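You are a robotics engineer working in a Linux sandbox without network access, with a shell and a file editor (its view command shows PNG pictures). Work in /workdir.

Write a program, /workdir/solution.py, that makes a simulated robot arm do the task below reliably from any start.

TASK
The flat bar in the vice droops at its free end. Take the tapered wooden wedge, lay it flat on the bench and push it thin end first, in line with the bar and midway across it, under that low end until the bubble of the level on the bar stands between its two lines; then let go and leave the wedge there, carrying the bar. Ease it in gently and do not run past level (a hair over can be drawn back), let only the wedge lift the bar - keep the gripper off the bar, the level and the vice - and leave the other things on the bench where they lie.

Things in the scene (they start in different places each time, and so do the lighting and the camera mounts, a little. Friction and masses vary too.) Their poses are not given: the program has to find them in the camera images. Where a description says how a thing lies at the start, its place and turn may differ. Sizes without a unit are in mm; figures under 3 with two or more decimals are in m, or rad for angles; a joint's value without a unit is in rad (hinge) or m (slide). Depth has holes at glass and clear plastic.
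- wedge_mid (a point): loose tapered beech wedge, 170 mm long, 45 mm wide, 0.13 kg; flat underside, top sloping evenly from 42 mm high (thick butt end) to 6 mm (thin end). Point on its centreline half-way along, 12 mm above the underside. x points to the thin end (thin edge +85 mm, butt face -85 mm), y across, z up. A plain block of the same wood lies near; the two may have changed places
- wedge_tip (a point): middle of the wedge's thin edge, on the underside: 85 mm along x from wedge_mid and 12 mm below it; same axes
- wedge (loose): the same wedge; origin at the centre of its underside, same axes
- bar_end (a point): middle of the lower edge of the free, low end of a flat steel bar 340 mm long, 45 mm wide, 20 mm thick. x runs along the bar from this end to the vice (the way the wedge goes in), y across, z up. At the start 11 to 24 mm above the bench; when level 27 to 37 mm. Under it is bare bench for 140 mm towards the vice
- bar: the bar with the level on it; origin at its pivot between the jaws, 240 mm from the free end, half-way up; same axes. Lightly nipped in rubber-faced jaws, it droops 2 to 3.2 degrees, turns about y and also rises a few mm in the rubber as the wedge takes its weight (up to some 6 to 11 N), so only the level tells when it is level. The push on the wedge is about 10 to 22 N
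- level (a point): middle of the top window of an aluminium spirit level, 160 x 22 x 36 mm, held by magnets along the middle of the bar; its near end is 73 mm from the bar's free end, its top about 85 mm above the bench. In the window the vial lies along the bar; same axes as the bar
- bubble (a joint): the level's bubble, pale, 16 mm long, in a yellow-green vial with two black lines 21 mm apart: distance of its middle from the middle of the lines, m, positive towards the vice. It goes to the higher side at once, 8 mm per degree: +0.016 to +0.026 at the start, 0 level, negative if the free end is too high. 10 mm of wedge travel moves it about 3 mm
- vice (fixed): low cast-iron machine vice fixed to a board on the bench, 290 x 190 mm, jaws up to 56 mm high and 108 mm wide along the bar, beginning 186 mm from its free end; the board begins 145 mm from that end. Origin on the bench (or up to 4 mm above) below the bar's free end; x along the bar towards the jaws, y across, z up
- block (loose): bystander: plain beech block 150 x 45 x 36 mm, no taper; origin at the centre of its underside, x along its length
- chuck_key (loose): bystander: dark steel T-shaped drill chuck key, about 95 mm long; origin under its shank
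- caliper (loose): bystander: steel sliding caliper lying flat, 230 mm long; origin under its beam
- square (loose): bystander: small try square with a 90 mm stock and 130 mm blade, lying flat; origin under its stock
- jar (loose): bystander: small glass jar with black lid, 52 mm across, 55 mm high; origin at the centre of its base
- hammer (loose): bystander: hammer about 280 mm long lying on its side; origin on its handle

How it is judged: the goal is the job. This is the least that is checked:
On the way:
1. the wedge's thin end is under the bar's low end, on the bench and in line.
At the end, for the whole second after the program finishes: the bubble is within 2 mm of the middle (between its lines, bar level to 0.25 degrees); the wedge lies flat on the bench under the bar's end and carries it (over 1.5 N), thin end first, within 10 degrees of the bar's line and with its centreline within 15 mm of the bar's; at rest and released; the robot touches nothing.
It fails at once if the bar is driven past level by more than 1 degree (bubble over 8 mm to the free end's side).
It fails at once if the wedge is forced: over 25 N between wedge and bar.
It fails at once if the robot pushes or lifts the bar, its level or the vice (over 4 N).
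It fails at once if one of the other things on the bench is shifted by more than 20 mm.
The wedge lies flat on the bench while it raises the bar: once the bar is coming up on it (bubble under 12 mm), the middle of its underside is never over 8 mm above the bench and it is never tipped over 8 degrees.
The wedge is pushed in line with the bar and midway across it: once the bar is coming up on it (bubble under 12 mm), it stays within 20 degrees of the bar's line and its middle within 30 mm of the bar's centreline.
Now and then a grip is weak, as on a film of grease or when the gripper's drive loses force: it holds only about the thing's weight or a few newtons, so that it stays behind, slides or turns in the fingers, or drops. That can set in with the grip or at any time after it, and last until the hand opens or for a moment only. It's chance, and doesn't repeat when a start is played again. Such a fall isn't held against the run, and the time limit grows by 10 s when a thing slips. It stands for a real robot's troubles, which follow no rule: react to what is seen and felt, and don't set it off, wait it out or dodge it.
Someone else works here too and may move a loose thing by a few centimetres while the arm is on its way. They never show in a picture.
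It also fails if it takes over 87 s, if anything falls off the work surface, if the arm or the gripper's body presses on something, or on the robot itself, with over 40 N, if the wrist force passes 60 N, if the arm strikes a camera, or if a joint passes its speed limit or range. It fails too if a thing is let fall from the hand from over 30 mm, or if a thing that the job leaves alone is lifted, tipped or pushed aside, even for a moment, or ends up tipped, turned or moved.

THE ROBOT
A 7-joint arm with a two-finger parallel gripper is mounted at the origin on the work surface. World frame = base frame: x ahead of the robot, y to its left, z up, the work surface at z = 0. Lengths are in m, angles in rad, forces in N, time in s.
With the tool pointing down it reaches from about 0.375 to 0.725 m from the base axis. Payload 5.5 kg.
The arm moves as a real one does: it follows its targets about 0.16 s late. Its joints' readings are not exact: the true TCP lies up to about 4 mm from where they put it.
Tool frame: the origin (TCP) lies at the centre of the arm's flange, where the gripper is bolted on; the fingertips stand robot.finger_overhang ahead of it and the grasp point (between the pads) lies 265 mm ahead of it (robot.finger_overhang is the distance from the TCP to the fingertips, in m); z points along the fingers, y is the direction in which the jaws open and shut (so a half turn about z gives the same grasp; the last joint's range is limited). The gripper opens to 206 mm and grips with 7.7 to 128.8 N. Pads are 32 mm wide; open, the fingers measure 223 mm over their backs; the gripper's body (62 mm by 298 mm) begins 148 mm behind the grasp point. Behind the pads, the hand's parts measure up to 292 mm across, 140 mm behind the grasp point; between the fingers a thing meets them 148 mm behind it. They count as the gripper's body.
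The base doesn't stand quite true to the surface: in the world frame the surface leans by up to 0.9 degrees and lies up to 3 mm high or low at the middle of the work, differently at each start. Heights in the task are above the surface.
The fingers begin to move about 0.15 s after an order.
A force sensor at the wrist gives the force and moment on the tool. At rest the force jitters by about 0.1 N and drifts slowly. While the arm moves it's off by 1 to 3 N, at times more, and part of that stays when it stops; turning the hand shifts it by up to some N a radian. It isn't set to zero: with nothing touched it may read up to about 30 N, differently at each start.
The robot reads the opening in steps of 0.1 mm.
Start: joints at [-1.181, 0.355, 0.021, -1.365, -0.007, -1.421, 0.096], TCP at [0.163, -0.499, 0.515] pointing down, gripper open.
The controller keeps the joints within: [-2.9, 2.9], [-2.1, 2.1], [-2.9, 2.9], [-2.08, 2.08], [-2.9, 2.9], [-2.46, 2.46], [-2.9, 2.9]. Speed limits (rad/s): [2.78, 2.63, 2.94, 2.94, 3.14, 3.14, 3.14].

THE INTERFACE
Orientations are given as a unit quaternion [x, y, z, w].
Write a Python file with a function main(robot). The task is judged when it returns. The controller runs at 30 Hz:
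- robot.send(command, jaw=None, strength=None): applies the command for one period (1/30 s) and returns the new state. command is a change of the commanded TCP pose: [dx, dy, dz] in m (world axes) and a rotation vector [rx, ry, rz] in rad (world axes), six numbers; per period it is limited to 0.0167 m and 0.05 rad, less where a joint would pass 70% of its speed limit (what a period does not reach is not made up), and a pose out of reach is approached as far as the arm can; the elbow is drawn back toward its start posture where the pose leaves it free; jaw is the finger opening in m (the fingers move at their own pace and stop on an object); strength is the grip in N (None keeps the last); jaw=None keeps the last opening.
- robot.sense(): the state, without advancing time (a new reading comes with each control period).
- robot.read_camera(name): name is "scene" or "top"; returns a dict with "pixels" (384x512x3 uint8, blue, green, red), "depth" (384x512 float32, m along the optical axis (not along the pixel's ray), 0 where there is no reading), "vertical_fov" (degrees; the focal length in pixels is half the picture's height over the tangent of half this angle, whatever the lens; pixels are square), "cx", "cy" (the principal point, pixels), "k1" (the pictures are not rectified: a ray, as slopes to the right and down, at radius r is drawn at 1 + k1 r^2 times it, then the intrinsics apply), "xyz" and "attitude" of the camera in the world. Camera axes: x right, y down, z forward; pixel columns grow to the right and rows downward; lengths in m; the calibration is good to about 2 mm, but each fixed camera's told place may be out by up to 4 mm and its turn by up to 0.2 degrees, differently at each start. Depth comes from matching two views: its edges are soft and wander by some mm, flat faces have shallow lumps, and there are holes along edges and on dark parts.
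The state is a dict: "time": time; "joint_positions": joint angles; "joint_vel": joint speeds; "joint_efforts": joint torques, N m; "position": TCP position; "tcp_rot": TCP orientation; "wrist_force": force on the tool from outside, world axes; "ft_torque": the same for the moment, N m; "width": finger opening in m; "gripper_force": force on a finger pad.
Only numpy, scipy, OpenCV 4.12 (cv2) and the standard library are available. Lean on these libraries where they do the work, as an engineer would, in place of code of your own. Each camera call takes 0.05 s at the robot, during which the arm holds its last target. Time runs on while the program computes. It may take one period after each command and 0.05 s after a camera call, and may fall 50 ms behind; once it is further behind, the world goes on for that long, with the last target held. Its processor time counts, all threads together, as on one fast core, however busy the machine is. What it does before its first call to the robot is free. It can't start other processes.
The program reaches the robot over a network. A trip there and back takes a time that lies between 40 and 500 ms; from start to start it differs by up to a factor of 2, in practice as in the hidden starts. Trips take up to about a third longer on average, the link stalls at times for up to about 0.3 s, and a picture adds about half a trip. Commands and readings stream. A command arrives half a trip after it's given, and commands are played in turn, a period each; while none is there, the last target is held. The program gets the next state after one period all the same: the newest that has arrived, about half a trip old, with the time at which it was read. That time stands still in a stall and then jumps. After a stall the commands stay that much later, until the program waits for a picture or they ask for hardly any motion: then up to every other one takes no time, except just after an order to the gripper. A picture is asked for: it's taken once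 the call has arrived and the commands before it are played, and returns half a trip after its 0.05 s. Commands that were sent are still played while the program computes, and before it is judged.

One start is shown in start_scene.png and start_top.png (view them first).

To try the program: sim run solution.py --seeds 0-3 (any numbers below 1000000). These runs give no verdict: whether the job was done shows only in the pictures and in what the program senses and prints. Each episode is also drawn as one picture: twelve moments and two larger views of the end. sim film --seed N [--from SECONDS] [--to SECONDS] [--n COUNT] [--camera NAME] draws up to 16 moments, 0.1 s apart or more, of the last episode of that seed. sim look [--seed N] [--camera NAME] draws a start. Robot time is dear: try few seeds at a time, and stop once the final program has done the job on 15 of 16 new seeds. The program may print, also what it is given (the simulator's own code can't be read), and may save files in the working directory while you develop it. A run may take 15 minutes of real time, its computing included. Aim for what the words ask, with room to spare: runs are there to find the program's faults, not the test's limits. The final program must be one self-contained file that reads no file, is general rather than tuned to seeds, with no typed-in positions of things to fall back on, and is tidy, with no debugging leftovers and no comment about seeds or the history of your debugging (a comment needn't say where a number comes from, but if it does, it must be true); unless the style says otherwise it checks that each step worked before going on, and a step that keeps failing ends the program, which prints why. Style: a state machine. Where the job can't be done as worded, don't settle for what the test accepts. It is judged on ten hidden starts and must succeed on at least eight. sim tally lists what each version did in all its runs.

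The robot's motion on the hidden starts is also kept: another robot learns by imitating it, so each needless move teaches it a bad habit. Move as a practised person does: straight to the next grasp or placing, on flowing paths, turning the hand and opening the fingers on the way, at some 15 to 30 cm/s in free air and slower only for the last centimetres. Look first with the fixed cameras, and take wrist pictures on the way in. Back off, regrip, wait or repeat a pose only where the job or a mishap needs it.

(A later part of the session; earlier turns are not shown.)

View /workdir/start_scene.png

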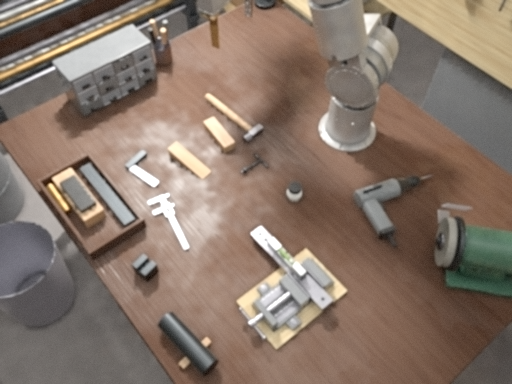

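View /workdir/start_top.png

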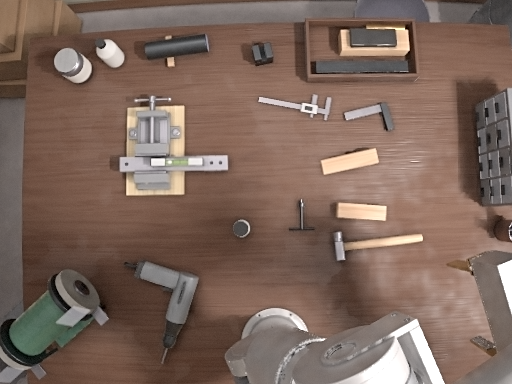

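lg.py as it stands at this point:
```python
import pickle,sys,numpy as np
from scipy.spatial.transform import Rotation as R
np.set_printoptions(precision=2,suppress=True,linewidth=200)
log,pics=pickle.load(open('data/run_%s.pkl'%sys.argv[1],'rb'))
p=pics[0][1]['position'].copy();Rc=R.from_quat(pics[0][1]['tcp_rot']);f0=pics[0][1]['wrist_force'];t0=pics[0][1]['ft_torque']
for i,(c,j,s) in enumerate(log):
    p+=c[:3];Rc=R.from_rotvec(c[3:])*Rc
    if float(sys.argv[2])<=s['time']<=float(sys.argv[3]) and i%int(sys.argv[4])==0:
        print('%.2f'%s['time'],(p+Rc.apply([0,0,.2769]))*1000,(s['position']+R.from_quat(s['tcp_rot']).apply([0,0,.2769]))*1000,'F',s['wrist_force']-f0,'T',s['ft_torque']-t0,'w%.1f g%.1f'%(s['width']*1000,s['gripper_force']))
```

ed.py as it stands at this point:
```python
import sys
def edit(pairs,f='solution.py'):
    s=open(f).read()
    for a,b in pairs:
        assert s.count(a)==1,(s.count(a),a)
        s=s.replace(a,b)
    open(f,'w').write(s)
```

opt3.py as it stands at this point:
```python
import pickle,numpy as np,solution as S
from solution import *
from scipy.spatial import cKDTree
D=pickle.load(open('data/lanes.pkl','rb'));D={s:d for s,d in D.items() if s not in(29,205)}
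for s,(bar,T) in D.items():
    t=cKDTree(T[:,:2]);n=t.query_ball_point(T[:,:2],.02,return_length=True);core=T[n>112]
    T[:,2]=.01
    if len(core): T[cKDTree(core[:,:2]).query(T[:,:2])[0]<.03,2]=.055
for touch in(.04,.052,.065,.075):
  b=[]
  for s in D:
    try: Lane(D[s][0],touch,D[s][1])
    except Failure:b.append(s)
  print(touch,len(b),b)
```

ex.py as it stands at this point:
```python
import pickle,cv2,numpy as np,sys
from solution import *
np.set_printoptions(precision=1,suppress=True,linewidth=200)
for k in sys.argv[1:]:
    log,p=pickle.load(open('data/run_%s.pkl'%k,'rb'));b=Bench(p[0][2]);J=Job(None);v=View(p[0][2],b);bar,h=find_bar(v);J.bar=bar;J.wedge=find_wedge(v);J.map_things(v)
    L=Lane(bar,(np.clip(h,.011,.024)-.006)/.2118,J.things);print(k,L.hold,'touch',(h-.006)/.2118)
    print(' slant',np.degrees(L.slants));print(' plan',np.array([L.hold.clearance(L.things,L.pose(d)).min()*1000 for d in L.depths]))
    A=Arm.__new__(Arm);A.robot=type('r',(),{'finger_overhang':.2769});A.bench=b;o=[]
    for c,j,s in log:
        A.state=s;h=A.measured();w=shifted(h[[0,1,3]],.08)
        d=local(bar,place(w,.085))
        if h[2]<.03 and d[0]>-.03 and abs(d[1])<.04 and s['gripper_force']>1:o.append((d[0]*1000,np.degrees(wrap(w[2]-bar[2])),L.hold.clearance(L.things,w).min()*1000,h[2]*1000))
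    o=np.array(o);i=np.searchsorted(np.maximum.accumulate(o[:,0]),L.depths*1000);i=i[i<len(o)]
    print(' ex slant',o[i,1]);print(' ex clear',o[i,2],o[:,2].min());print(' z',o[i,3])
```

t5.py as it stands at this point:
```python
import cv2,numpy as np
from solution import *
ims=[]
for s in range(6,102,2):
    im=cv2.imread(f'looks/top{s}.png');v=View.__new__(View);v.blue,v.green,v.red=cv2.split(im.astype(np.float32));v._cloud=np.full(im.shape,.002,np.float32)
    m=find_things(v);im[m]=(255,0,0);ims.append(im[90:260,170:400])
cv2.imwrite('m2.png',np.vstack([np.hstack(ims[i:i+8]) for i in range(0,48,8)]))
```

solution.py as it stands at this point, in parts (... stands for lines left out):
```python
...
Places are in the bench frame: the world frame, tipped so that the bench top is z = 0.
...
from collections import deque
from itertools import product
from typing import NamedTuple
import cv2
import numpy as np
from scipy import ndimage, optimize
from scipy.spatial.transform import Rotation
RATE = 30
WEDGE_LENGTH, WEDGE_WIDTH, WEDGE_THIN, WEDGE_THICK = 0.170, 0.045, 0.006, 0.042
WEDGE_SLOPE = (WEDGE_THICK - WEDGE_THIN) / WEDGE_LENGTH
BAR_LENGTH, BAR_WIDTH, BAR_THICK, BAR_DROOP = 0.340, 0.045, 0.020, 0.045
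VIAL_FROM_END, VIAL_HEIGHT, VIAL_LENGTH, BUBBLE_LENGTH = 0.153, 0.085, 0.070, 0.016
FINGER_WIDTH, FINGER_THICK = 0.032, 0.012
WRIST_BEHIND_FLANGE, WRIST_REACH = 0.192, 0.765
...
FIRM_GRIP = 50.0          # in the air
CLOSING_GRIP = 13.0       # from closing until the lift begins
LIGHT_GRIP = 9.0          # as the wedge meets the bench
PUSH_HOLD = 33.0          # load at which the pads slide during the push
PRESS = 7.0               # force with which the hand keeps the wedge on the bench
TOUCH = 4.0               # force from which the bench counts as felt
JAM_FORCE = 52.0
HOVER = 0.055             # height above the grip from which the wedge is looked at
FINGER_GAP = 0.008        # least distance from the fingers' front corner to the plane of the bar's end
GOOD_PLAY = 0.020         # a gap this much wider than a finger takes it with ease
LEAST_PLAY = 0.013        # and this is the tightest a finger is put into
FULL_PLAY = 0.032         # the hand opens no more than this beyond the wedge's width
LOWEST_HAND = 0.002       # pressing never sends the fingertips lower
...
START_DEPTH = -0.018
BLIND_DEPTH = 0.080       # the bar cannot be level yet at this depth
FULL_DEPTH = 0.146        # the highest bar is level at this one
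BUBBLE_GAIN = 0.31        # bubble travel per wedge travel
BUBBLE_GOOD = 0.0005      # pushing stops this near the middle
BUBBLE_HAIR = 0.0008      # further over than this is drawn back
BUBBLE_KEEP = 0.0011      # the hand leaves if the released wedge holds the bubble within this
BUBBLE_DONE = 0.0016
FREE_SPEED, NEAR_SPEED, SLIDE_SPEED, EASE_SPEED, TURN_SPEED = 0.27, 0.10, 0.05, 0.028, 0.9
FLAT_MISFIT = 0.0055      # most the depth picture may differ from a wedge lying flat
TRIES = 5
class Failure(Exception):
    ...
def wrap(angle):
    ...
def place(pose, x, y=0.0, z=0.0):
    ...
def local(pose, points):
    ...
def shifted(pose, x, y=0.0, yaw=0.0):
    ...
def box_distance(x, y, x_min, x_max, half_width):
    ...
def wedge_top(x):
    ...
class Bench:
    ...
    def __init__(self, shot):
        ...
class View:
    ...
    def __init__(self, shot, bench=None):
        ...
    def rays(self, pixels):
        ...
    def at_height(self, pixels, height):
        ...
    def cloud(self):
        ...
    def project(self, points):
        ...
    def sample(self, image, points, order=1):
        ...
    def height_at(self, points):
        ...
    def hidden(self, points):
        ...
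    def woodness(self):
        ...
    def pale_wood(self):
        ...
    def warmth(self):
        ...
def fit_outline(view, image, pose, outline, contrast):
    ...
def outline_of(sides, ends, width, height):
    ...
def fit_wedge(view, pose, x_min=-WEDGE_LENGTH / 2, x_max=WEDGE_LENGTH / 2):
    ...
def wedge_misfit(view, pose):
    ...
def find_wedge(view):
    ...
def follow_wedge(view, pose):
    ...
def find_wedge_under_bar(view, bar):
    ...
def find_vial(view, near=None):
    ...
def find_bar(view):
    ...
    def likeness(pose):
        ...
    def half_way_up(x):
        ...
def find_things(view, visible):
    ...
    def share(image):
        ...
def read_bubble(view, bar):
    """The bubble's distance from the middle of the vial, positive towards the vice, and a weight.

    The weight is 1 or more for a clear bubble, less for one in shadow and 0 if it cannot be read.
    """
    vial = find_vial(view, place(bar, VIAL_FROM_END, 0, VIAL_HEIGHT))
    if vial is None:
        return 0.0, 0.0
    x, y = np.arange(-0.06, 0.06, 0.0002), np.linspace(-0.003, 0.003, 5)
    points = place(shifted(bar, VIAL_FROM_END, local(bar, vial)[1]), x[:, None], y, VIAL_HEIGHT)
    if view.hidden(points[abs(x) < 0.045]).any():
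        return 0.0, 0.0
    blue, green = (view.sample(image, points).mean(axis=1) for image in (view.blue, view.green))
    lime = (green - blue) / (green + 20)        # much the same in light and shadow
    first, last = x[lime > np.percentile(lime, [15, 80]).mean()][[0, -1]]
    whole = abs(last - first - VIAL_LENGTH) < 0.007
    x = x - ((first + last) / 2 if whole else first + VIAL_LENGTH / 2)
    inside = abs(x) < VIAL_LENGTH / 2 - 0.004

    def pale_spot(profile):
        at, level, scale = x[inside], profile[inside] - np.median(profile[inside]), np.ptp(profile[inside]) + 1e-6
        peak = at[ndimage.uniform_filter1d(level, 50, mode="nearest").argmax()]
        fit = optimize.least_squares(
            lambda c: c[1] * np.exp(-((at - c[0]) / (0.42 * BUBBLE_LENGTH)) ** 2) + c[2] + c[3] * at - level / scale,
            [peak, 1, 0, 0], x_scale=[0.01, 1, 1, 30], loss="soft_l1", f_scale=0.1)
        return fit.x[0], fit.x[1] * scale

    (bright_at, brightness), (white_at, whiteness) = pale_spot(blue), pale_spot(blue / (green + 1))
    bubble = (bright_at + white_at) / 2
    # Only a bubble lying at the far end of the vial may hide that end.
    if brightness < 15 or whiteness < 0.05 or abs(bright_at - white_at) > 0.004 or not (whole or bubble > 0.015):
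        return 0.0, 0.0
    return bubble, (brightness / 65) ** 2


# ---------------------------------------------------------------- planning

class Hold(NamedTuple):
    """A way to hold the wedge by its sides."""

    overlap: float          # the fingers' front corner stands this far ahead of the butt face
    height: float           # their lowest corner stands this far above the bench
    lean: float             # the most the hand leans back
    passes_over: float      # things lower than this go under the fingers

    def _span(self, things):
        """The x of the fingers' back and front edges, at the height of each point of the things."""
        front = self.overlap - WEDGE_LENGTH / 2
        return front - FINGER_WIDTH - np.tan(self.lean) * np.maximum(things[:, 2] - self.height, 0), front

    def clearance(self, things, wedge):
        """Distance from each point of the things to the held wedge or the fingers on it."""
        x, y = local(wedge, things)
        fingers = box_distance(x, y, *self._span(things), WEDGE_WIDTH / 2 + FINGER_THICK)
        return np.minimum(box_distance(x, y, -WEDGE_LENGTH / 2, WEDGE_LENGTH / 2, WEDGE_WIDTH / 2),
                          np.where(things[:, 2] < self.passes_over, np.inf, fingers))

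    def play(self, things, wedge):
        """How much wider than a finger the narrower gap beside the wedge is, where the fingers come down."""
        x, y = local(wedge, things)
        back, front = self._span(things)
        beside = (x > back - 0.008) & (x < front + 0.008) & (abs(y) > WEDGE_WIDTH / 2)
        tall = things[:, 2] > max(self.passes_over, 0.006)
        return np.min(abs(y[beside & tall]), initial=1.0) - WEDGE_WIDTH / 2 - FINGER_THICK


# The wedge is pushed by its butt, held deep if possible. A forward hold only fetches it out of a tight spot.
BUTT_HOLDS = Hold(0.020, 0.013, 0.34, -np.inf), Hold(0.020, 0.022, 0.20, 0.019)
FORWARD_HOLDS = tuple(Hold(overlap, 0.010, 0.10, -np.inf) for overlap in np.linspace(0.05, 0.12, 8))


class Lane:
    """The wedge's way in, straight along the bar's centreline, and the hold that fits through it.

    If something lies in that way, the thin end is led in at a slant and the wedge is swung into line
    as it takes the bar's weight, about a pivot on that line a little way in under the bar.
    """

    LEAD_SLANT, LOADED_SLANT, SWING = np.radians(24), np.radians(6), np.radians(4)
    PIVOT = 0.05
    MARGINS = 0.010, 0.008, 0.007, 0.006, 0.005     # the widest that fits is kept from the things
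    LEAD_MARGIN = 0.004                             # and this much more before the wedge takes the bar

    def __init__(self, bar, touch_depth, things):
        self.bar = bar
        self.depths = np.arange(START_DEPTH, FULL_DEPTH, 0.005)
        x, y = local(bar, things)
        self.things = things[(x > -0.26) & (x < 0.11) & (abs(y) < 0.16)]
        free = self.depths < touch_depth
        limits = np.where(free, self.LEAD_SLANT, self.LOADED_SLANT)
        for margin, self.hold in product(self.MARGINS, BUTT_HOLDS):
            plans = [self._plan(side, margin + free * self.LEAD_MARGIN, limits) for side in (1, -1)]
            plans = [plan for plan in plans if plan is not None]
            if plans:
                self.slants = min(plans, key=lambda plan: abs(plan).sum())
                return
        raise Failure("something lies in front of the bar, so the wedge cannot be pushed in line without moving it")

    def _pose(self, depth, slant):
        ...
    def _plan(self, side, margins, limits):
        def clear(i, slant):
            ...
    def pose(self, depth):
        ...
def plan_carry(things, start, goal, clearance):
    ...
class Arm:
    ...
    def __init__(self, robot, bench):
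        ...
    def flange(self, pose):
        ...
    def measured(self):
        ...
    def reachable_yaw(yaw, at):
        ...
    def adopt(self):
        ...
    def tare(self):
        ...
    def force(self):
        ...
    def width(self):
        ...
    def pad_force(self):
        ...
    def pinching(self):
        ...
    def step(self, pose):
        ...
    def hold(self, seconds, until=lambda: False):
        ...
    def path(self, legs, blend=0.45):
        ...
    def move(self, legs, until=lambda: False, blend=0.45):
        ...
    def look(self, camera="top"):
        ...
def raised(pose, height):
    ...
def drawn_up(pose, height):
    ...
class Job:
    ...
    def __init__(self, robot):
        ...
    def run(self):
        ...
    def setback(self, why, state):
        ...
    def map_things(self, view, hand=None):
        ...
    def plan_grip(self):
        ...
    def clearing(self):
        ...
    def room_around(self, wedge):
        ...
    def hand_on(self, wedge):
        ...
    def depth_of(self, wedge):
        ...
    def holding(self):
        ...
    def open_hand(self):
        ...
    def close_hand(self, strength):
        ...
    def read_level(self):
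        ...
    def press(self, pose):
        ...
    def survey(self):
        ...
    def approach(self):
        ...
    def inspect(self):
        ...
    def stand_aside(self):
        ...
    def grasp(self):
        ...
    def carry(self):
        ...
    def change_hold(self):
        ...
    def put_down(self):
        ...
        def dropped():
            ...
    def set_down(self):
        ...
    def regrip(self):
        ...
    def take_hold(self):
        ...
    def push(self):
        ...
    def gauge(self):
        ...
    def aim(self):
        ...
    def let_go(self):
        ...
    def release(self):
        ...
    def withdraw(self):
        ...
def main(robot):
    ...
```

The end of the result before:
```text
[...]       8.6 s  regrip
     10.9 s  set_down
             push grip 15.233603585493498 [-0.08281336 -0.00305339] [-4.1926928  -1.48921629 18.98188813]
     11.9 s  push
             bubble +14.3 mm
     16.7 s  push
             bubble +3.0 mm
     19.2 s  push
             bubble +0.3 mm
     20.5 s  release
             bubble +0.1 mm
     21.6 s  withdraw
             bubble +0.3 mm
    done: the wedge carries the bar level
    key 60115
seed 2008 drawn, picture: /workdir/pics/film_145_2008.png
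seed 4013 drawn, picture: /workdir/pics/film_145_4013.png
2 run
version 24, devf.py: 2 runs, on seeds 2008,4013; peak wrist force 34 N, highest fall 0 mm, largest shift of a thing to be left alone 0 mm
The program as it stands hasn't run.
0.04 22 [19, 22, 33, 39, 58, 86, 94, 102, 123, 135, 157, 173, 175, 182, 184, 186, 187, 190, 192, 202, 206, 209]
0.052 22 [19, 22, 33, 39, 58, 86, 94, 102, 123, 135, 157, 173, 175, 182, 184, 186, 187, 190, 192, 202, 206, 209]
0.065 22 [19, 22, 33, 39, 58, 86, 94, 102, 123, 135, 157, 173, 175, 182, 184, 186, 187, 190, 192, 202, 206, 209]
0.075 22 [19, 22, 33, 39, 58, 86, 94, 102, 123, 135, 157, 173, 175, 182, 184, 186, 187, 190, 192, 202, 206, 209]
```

```bash
cd /workdir && python lg.py 35998 7.0 12.8 3; cat > dbg.py <<'E'
import pickle,numpy as np
from solution import *
log,p=pickle.load(open('data/run_25067.pkl','rb'));b=Bench(p[0][2]);J=Job(None);v=View(p[0][2],b);bar,h=find_bar(v);J.bar=bar;J.wedge=find_wedge(v);J.map_things(v)
D=pickle.load(open('data/lanes.pkl','rb'));cases=[('4002',bar,J.things)]
for k,n in(('14476','4001'),('17506','4007')):
    log,p=pickle.load(open('data/run_%s.pkl'%k,'rb'));b=Bench(p[0][2]);J=Job(None);v=View(p[0][2],b);bar,h=find_bar(v);J.bar=bar;J.wedge=find_wedge(v);J.map_things(v);cases.append((n,bar,J.things))
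from scipy.spatial import cKDTree
for s in (209,206,58,184,192,39,202,175,182):
    bar,T=D[s];t=cKDTree(T[:,:2]);n=t.query_ball_point(T[:,:2],.02,return_length=True);core=T[n>112];T[:,2]=.01
    if len(core): T[cKDTree(core[:,:2]).query(T[:,:2])[0]<.03,2]=.055
    cases.append((s,bar,T))
for n,bar,T in cases:
    L=Lane.__new__(Lane);L.bar=bar;x,y=local(bar,T);T=T[(x>-.26)&(x<.11)&(abs(y)<.16)]
    print(n,[next((a for a in sorted(range(-35,36),key=abs) if np.all(BUTT_HOLDS[1].clearance(T,L._pose(d,np.radians(a)))>.005)),None) for d in np.arange(-.02,.145,.01)])
E
python dbg.py
```

```text
7.06 [ 623.68 -125.01   48.92] [ 602.82 -142.59   94.81] F [2.76 0.41 0.01] T [-0.8  -0.23 -0.03] w44.7 g50.0
7.14 [ 623.58 -125.05   35.58] [ 612.34 -133.21   92.22] F [2.65 1.38 0.58] T [-0.71 -0.14 -0.  ] w44.7 g50.0
7.23 [ 623.51 -125.07   26.19] [ 620.63 -127.28   84.5 ] F [1.7  0.55 0.62] T [-0.75 -0.28 -0.05] w44.7 g50.0
7.36 [ 623.48 -125.08   21.52] [ 626.53 -124.65   68.72] F [1.5  0.32 1.86] T [-0.86 -0.22 -0.03] w44.7 g50.0
7.46 [ 623.47 -125.09   19.96] [ 625.82 -123.15   53.13] F [-0.49  0.42 -0.47] T [-0.86 -0.17  0.  ] w44.7 g50.0
7.54 [ 623.46 -125.09   19.51] [ 623.48 -122.89   40.54] F [ 0.34  1.03 -1.63] T [-0.96 -0.08  0.06] w44.9 g9.0
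7.64 [ 623.46 -125.09   19.44] [ 621.85 -124.28   29.12] F [ 0.4  -1.15 -1.42] T [-0.99 -0.1   0.05] w44.9 g9.0
7.76 [ 623.46 -125.09   19.33] [ 622.45 -125.61   22.53] F [ 0.82 -0.45 -0.86] T [-0.95 -0.11  0.02] w44.9 g9.0
7.86 [ 623.46 -125.09   18.64] [ 623.59 -126.02   21.04] F [ 0.91 -0.43  0.2 ] T [-0.92 -0.12  0.01] w44.9 g9.0
7.95 [ 623.45 -125.09   17.84] [ 624.18 -125.88   20.8 ] F [ 0.83 -0.32  0.19] T [-0.9  -0.13  0.01] w44.9 g9.0
8.06 [ 623.44 -125.1    17.04] [ 624.14 -125.61   20.56] F [ 0.94 -0.21  0.25] T [-0.89 -0.11  0.02] w44.9 g9.0
8.16 [ 623.44 -125.1    16.24] [ 624.03 -125.5    20.39] F [ 0.58 -0.3   1.55] T [-0.72 -0.08  0.05] w44.9 g9.0
8.24 [ 623.43 -125.1    15.44] [ 624.03 -125.51   19.92] F [ 0.98 -0.25  1.54] T [-0.72 -0.1   0.05] w44.9 g9.0
8.32 [ 623.43 -125.1    14.64] [ 623.97 -125.45   19.04] F [ 1.66 -0.09  1.53] T [-0.72 -0.22 -0.02] w44.9 g9.0
8.45 [ 623.42 -125.11   13.84] [ 623.71 -125.3    17.66] F [ 1.6  -0.03  1.71] T [-0.67 -0.25 -0.04] w44.9 g9.0
8.55 [ 623.42 -125.11   13.04] [ 623.51 -125.47   16.72] F [ 2.   -0.79  1.84] T [-0.71 -0.25 -0.04] w44.9 g9.0
8.66 [ 623.41 -125.11   12.24] [ 623.5  -125.45   15.88] F [ 1.45 -0.35  1.69] T [-0.72 -0.24 -0.03] w44.9 g9.0
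8.74 [ 623.4  -125.11   11.44] [ 623.49 -125.43   15.24] F [ 0.92 -0.58  2.  ] T [-0.73 -0.21 -0.03] w44.9 g9.0
8.86 [ 623.4  -125.11   10.68] [ 623.48 -125.38   14.31] F [ 0.98 -0.51  1.7 ] T [-0.73 -0.2  -0.02] w44.9 g9.0
8.94 [ 623.4  -125.11   10.44] [ 623.47 -125.34   13.64] F [ 1.21 -0.19  1.68] T [-0.73 -0.19 -0.02] w44.9 g9.0
9.50 [ 623.4  -125.11   10.44] [ 623.39 -125.41   10.72] F [ 1.12 -0.2   1.7 ] T [-0.71 -0.2  -0.02] w44.9 g9.0
9.60 [ 623.4  -125.11   10.44] [ 623.39 -125.41   10.72] F [ 1.25 -0.31  1.88] T [-0.71 -0.2  -0.03] w44.9 g9.0
9.70 [ 623.4  -125.11   10.44] [ 623.39 -125.41   10.72] F [ 0.9  -0.44  1.53] T [-0.71 -0.19 -0.02] w44.9 g9.0
9.80 [ 623.4  -125.11   10.44] [ 623.39 -125.41   10.72] F [ 0.76 -0.24  1.52] T [-0.74 -0.12  0.02] w45.3 g0.0
9.90 [ 623.4  -125.11   10.44] [ 623.38 -125.41   10.72] F [ 0.83 -0.17  1.18] T [-0.74 -0.11  0.02] w56.5 g0.0
9.98 [ 623.4  -125.11   11.4 ] [ 623.39 -125.41   10.72] F [ 0.74 -0.15  1.12] T [-0.73 -0.11  0.02] w58.5 g0.0
10.07 [ 623.43 -125.1    15.44] [ 623.39 -125.41   10.72] F [ 1.11 -0.19  0.91] T [-0.72 -0.11  0.02] w58.9 g0.0
10.18 [ 623.46 -125.09   19.48] [ 623.39 -125.41   10.72] F [ 0.86 -0.04  1.12] T [-0.73 -0.1   0.02] w59.0 g0.0
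10.30 [ 623.47 -125.09   20.44] [ 623.38 -125.41   10.72] F [ 1.   -0.18  0.98] T [-0.74 -0.11  0.02] w59.0 g0.0
10.40 [ 623.47 -125.09   20.44] [ 623.39 -125.41   10.72] F [ 0.83 -0.04  1.14] T [-0.73 -0.1   0.01] w59.0 g0.0
10.48 [ 623.47 -125.09   20.44] [ 623.09 -125.32   10.77] F [ 1.06 -0.46  0.68] T [-0.79 -0.22 -0.01] w59.0 g0.0
10.60 [ 623.47 -125.09   20.44] [ 620.18 -124.61   13.5 ] F [-0.14  0.31  0.15] T [-0.72 -0.05  0.04] w59.0 g0.0
10.69 [ 623.47 -125.09   20.44] [ 621.51 -125.43   17.02] F [ 1.29 -0.58  1.22] T [-0.72 -0.11  0.01] w59.0 g0.0
10.79 [ 623.47 -125.09   20.44] [ 623.08 -126.22   19.49] F [ 1.33 -0.28  1.39] T [-0.73 -0.13  0.01] w59.0 g0.0
10.89 [ 623.47 -125.09   20.44] [ 623.15 -126.31   20.15] F [ 0.87 -0.08  0.83] T [-0.73 -0.1   0.02] w59.0 g0.0
10.99 [ 623.47 -125.09   20.44] [ 622.96 -126.25   20.19] F [ 0.99 -0.21  1.01] T [-0.74 -0.1   0.02] w59.0 g0.0
11.08 [ 623.47 -125.09   20.44] [ 622.86 -126.22   20.2 ] F [0.63 0.09 0.99] T [-0.73 -0.08  0.04] w50.3 g0.0
11.18 [ 623.47 -125.09   20.33] [ 622.96 -125.83   20.25] F [ 0.65 -0.13  0.09] T [-0.84 -0.12  0.02] w45.0 g9.0
11.29 [ 623.46 -125.09   19.64] [ 623.18 -125.19   20.31] F [ 0.61  0.01 -0.02] T [-0.85 -0.12  0.02] w45.0 g9.0
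11.39 [ 623.46 -125.09   18.84] [ 623.26 -124.96   20.37] F [ 1.    0.1  -0.32] T [-0.86 -0.09  0.04] w45.0 g9.0
11.49 [ 623.45 -125.09   18.04] [ 623.4  -124.96   20.67] F [ 0.88 -0.2  -0.17] T [-0.9  -0.13  0.02] w45.0 g9.0
11.60 [ 623.45 -125.1    17.48] [ 623.47 -124.94   20.78] F [ 1.02  0.19 -0.45] T [-0.9  -0.1   0.03] w45.0 g9.0
11.70 [ 623.45 -125.1    17.42] [ 623.48 -124.92   20.78] F [ 0.87 -0.15 -0.32] T [-0.9  -0.11  0.03] w45.0 g9.0
11.79 [ 623.44 -125.1    16.91] [ 623.48 -124.92   20.78] F [ 0.98 -0.09 -0.45] T [-0.91 -0.11  0.03] w45.0 g9.0
11.90 [ 623.44 -125.1    16.11] [ 623.48 -124.92   20.78] F [ 0.65  0.19 -0.34] T [-0.9  -0.11  0.03] w45.0 g9.0
11.97 [ 623.43 -125.1    15.31] [ 623.53 -124.98   20.77] F [ 0.81  0.4  -0.49] T [-0.87 -0.06  0.04] w45.0 g9.0
12.10 [ 623.43 -125.1    14.51] [ 624.71 -125.79   20.59] F [ 0.54 -0.32 -0.08] T [-0.85 -0.1   0.03] w45.0 g9.0
12.19 [ 623.42 -125.11   13.71] [ 625.31 -126.16   20.31] F [0.76 0.06 0.21] T [-0.78 -0.06  0.05] w45.0 g9.0
12.74 [ 623.42 -125.11   13.17] [ 625.91 -126.41   16.78] F [-0.43 -4.33 18.11] T [-0.08  0.37  0.22] w44.9 g9.0
4002 [6, 8, 9, 9, 9, 9, 9, 9, 7, 0, 0, 0, 0, 0, 0, 0, 0]
4001 [8, 8, 8, 8, 8, 8, 8, 8, 8, 0, 0, 0, 0, 0, 0, 0, 0]
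4007 [14, 14, 14, 5, 5, 5, 7, 9, 10, 10, 10, 10, 9, 8, 1, 0, 0]
209 [-12, -13, -15, -15, -15, -15, -15, -14, -13, 0, 0, 0, 0, 0, 0, 0, 0]
206 [12, 12, 12, 12, 12, 12, 12, 12, 12, 12, 12, 12, 0, 0, 0, 0, 0]
58 [-20, -20, -20, -20, -20, -20, -2, 0, 0, 0, 0, 0, 0, 0, 0, 0, 0]
184 [None, None, None, None, None, None, None, 0, 0, 0, 0, 0, 0, 0, 0, 0, 0]
192 [13, 13, 15, 17, 17, 17, 17, 17, 17, 16, 14, 0, 0, 0, 0, 0, 0]
39 [14, 14, 16, 17, 18, 18, 18, 18, 18, 18, 16, 0, 0, 0, 0, 0, 0]
202 [-2, -2, -2, -2, -2, -2, -2, -2, -2, -3, -6, -9, -9, -9, -9, -9, -9]
175 [13, 13, 13, 13, 13, 13, 13, 13, 13, 13, 13, 13, 13, 13, 13, 13, 0]
182 [8, 8, 8, 8, 8, 8, 8, 8, 8, 8, 8, 8, 8, 8, 8, 8, 0]
```

```bash
cd /workdir && python - <<'E'
from ed import edit
edit([
('''    LEAD_SLANT, LOADED_SLANT, SWING = np.radians(24), np.radians(6), np.radians(4)
    PIVOT = 0.05
''','''    SLANTS = np.radians([24, 12, 6])    # the most before the wedge meets the bar, as it takes it up, and after
    SWING = np.radians(4)               # the most from one step to the next
    TAKE_UP, PIVOT = 0.03, 0.05
'''),
("np.where(free, self.LEAD_SLANT, self.LOADED_SLANT)","self.SLANTS[np.digitize(self.depths, [touch_depth, touch_depth + self.TAKE_UP])]"),
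("before the wedge takes the bar\n","before the wedge meets the bar\n"),
])
E
python opt3.py; cat solution.py wrap.txt > dev.py; sim run dev.py --seeds 4001,4002,209 > r.txt;  grep -v -E ' s  (aim|survey|approach|gauge|push|grasp|carry|set_down|inspect|release|withdraw)|printed' r.txt; sim tally | tail -2; python ex.py $(grep '  key' r.txt | awk '{print $2}')
```

```text
0.04 21 [19, 33, 39, 58, 86, 94, 102, 123, 135, 157, 173, 175, 182, 184, 186, 187, 190, 192, 202, 206, 209]
0.052 21 [19, 33, 39, 58, 86, 94, 102, 123, 135, 157, 173, 175, 182, 184, 186, 187, 190, 192, 202, 206, 209]
0.065 20 [19, 33, 39, 58, 86, 94, 102, 123, 135, 157, 173, 175, 182, 184, 186, 187, 190, 192, 202, 206]
0.075 18 [19, 33, 39, 58, 86, 102, 123, 135, 157, 173, 175, 182, 184, 186, 187, 190, 192, 202]
seed 4001: ran (20.76 s, 0.23 s of it while the program computed)
  peaks (forces smoothed over 0.04 s; joint_speed as a share of its limit): {'wrist_N': 32.03, 'joint_speed': 0.22}
             bubble +10.6 mm
             bubble +1.8 mm
             bubble -1.0 mm
             bubble +0.1 mm
             bubble +0.1 mm
    done: the wedge carries the bar level
    key 14476
seed 4002: ran (20.21 s, 0.21 s of it while the program computed)
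  peaks (forces smoothed over 0.04 s; joint_speed as a share of its limit): {'wrist_N': 32.91, 'joint_speed': 0.27}; upsets: ['wedge was moved 17 mm at 2.2 s']
             bubble +7.5 mm
             bubble +0.4 mm
             bubble +0.4 mm
             bubble +1.1 mm
    done: the wedge carries the bar level
    key 25067
seed 209: ran (2.26 s, 0.17 s of it while the program computed)
  peaks (forces smoothed over 0.04 s; joint_speed as a share of its limit): {'wrist_N': 0.05, 'joint_speed': 0.0}
    stopped: something lies in front of the bar, so the wedge cannot be pushed in line without moving it
    key 23540
seed 4001 drawn, picture: /workdir/pics/film_148_4001.png
seed 4002 drawn, picture: /workdir/pics/film_148_4002.png
3 run
version 25, dev.py: 3 runs, on seeds 209,4001-4002; peak wrist force 33 N, highest fall 0 mm, largest shift of a thing to be left alone 0 mm
The program as it stands hasn't run.
14476 Hold(overlap=0.02, height=0.022, lean=0.2, passes_over=0.019) touch 0.04665873003053057
 slant [11. 11. 11. 11. 11. 11. 11. 11. 11. 11. 11. 11. 11. 11. 10. 10. 10. 10.  6.  2.  0.  0.  0.  0.  0.  0.  0.  0.  0.  0.  0.  0.  0.]
 plan [14.  14.  14.  14.  14.  14.  14.  14.  14.  14.  14.  14.  14.  14.  11.2 11.2 12.  14.6 14.1 20.1 25.5 25.8 25.8 24.7 22.  19.6 17.1 15.5 14.6 13.8 13.8 13.8 13.8]
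 ex slant [11.9 12.  12.  12.  12.  12.  12.  12.  12.  12.1 12.1 12.1 12.  11.  10.2 10.1  9.8  8.2  4.7  1.5  0.  -0.1 -0.2 -0.3 -0.3 -0.3 -0.2]
 ex clear [17.3 18.  17.5 17.1 17.  16.9 16.8 16.7 16.5 16.2 16.  15.9 15.7 13.5 10.1 10.5 12.6 12.4 14.5 20.7 26.  27.7 27.2 24.9 21.5 17.9 17. ] 9.865399772285711
 z [28.8 21.8 20.7 20.4 20.4 20.4 20.4 20.4 20.5 20.5 20.5 20.5 20.5 20.5 20.8 22.3 23.5 23.4 22.2 20.9 20.6 20.6 20.5 20.5 20.4 20.4 22. ]
25067 Hold(overlap=0.02, height=0.022, lean=0.2, passes_over=0.019) touch 0.039177893127113034
 slant [12. 12. 12. 12. 12. 12. 12. 12. 12. 12. 12. 12. 12. 10. 10. 10. 10.  9.  6.  5.  1.  0.  0.  0.  0.  0.  0.  0.  0.  0.  0.  0.  0.]
 plan [25.4 22.8 20.3 18.8 18.3 18.  17.3 16.8 16.8 16.8 16.8 16.8 16.8 10.4 10.4 12.  14.8 14.2 12.1 14.8 19.1 24.3 29.3 34.3 39.3 44.3 49.3 54.3 59.3 64.3 69.3 74.3 79.3]
 ex slant [11.  11.  11.1 11.1 11.1 11.1 11.1 11.1 11.1 11.1 11.1 11.  10.4 10.1  9.9  9.4  8.3  6.8  3.9  0.8  0.1  0.  -0.1 -0.2 -0.2]
 ex clear [22.2 19.6 17.5 16.5 16.6 17.  16.9 17.2 17.6 17.8 17.8 17.8 16.3 14.5 13.8 13.6 13.7 11.9 11.  16.1 20.5 25.2 29.7 35.1 40.1] 10.958719388059608
 z [27.6 23.2 23.2 23.2 23.2 23.1 23.1 23.1 23.1 23.1 23.1 23.  22.7 22.7 22.8 22.8 22.8 22.9 22.9 25.2 24.7 24.6 24.3 23.  23. ]
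Traceback (most recent call last):
  File "/workdir/ex.py", line 6, in <module>
    L=Lane(bar,(np.clip(h,.011,.024)-.006)/.2118,J.things);print(k,L.hold,'touch',(h-.006)/.2118)
  File "/workdir/solution.py", line 449, in __init__
    raise Failure("something lies in front of the bar, so the wedge cannot be pushed in line without moving it")
solution.Failure: something lies in front of the bar, so the wedge cannot be pushed in line without moving it
```

```bash
cd /workdir && awk 'length>120' solution.py; grep -n -i -E 'seed|dbg|todo|open\(' solution.py; for n in $(grep -oE '\b[A-Z][A-Z_]{3,}\b' solution.py | sort | uniq -c | awk '$1==1{print $2}'); do echo -n "$n "; done; sim run solution.py --seeds 5000-5015 > r5.txt; grep -v -E ' s  (aim|survey|approach|gauge|push|grasp|carry|set_down|inspect|release|withdraw)|drawn|printed' r5.txt | sed 's/peaks (.*limit)://; s/^ *bubble//' | tr '\n' ' ' | sed 's/seed /\nseed /g; s/  */ /g; s/, [0-9.]* s of it while the program computed//g'; echo; sim tally | tail -1; grep drawn r5.txt
```

```text
MORPH_OPEN TM_CCORR 
seed 5000: ran (21.3 s) {'wrist_N': 33.63, 'joint_speed': 0.2}; upsets: ['wedge was moved 32 mm at 1.8 s'] +12.1 mm +2.2 mm +0.5 mm +0.1 mm -0.1 mm -0.0 mm done: the wedge carries the bar level 
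seed 5001: ran (20.05 s) {'wrist_N': 32.31, 'joint_speed': 0.22} +8.2 mm +1.4 mm -0.1 mm -0.1 mm -0.2 mm done: the wedge carries the bar level 
seed 5002: ran (19.07 s) {'wrist_N': 32.34, 'joint_speed': 0.19}; upsets: ['wedge was moved 31 mm at 1.8 s'] +11.1 mm -0.2 mm -0.1 mm -0.3 mm done: the wedge carries the bar level 
seed 5003: ran (19.79 s) {'wrist_N': 30.25, 'joint_speed': 0.17}; upsets: ['wedge was moved 25 mm at 1.9 s'] +10.0 mm +1.9 mm -0.2 mm -0.2 mm -0.2 mm done: the wedge carries the bar level 
seed 5004: ran (24.92 s) {'wrist_N': 33.66, 'joint_speed': 0.22} the grip is too weak to press the wedge down 9.4 s regrip +9.0 mm +1.7 mm +0.1 mm +0.6 mm +0.5 mm done: the wedge carries the bar level 
seed 5005: ran (21.2 s) {'wrist_N': 30.98, 'joint_speed': 0.21} +9.8 mm +0.6 mm +0.6 mm +0.5 mm +0.2 mm +0.1 mm +0.2 mm done: the wedge carries the bar level 
seed 5006: ran (23.37 s) {'wrist_N': 31.84, 'joint_speed': 0.22} the grip is too weak to press the wedge down 8.5 s regrip +10.1 mm +2.9 mm -0.0 mm -0.2 mm -0.2 mm done: the wedge carries the bar level 
seed 5007: ran (24.81 s) {'wrist_N': 35.14, 'joint_speed': 0.26} the grip is too weak to press the wedge down 9.2 s regrip +13.4 mm +1.2 mm +0.2 mm +0.1 mm +0.1 mm done: the wedge carries the bar level 
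seed 5008: ran (19.29 s) {'wrist_N': 33.82, 'joint_speed': 0.22} +13.3 mm +1.8 mm +0.2 mm +0.1 mm +0.0 mm done: the wedge carries the bar level 
seed 5009: ran (1.76 s) {'wrist_N': 0.04, 'joint_speed': 0.0} stopped: something lies in front of the bar, so the wedge cannot be pushed in line without moving it 
seed 5010: ran (21.49 s) {'wrist_N': 31.28, 'joint_speed': 0.22}; upsets: ['wedge was moved 34 mm at 2.2 s'] +12.3 mm +3.3 mm +0.4 mm +0.6 mm +1.1 mm done: the wedge carries the bar level 
seed 5011: ran (1.84 s) {'wrist_N': 0.03, 'joint_speed': 0.0} stopped: something lies in front of the bar, so the wedge cannot be pushed in line without moving it 
seed 5012: ran (18.94 s) {'wrist_N': 32.04, 'joint_speed': 0.25} +9.1 mm +1.5 mm -0.2 mm -0.2 mm -0.3 mm done: the wedge carries the bar level 
seed 5013: ran (19.38 s) {'wrist_N': 29.23, 'joint_speed': 0.16}; upsets: ['wedge was moved 25 mm at 1.8 s'] +9.9 mm +1.1 mm +0.4 mm +0.4 mm +0.5 mm done: the wedge carries the bar level 
seed 5014: ran (20.22 s) {'wrist_N': 31.35, 'joint_speed': 0.3} +12.4 mm +1.1 mm -0.1 mm -0.3 mm -1.0 mm done: the wedge carries the bar level 
seed 5015: ran (19.76 s) {'wrist_N': 32.62, 'joint_speed': 0.18}; upsets: ['wedge was moved 31 mm at 1.9 s'] +10.1 mm +1.5 mm +0.6 mm -0.0 mm -0.4 mm -0.3 mm done: the wedge carries the bar level 16 run 
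version 26, solution.py as it stands: 16 runs, on seeds 5000-5015; peak wrist force 35 N, highest fall 0 mm, largest shift of a thing to be left alone 6 mm
seed 5000 drawn, picture: /workdir/pics/film_164_5000.png
seed 5001 drawn, picture: /workdir/pics/film_164_5001.png
seed 5002 drawn, picture: /workdir/pics/film_164_5002.png
seed 5003 drawn, picture: /workdir/pics/film_164_5003.png
seed 5004 drawn, picture: /workdir/pics/film_164_5004.png
seed 5005 drawn, picture: /workdir/pics/film_164_5005.png
seed 5006 drawn, picture: /workdir/pics/film_164_5006.png
seed 5007 drawn, picture: /workdir/pics/film_164_5007.png
seed 5008 drawn, picture: /workdir/pics/film_164_5008.png
seed 5010 drawn, picture: /workdir/pics/film_164_5010.png
seed 5012 drawn, picture: /workdir/pics/film_164_5012.png
seed 5013 drawn, picture: /workdir/pics/film_164_5013.png
seed 5014 drawn, picture: /workdir/pics/film_164_5014.png
seed 5015 drawn, picture: /workdir/pics/film_164_5015.png
```

```bash
cd /workdir && for s in 5000 5001 5002 5003 5004 5005 5006 5007 5008 5009 5010 5011 5012 5013 5014 5015; do for c in scene top; do cp $(sim look --seed $s --camera $c | awk '{print $2}') looks/$c$s.png; done; done
python - <<'E'
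import cv2,numpy as np
r=[]
for s in [5000,5001,5002,5003,5004,5005,5006,5007,5008,5010,5012,5013,5014,5015]:
    f=cv2.imread(f'pics/film_164_{s}.png');e=f[675:1125,600:1200];a=cv2.resize(cv2.imread(f'looks/scene{s}.png'),(600,450))
    d=(128+2*(cv2.GaussianBlur(e,(0,0),.7).astype(int)-cv2.GaussianBlur(a,(0,0),.7))).clip(0,255).astype(np.uint8)[90:330,110:400]
    d=cv2.resize(d,None,fx=1.65,fy=1.65,interpolation=cv2.INTER_CUBIC);cv2.putText(d,str(s),(5,20),0,.7,(0,0,255),2);r.append(d)
r+=[cv2.resize(cv2.imread(f'looks/top{s}.png')[60:260,120:400],r[0].shape[1::-1]) for s in(5009,5011)]
cv2.imwrite('m.png',np.vstack([np.hstack(r[i:i+4]) for i in range(0,16,4)]))
E
```

View /workdir/m.png

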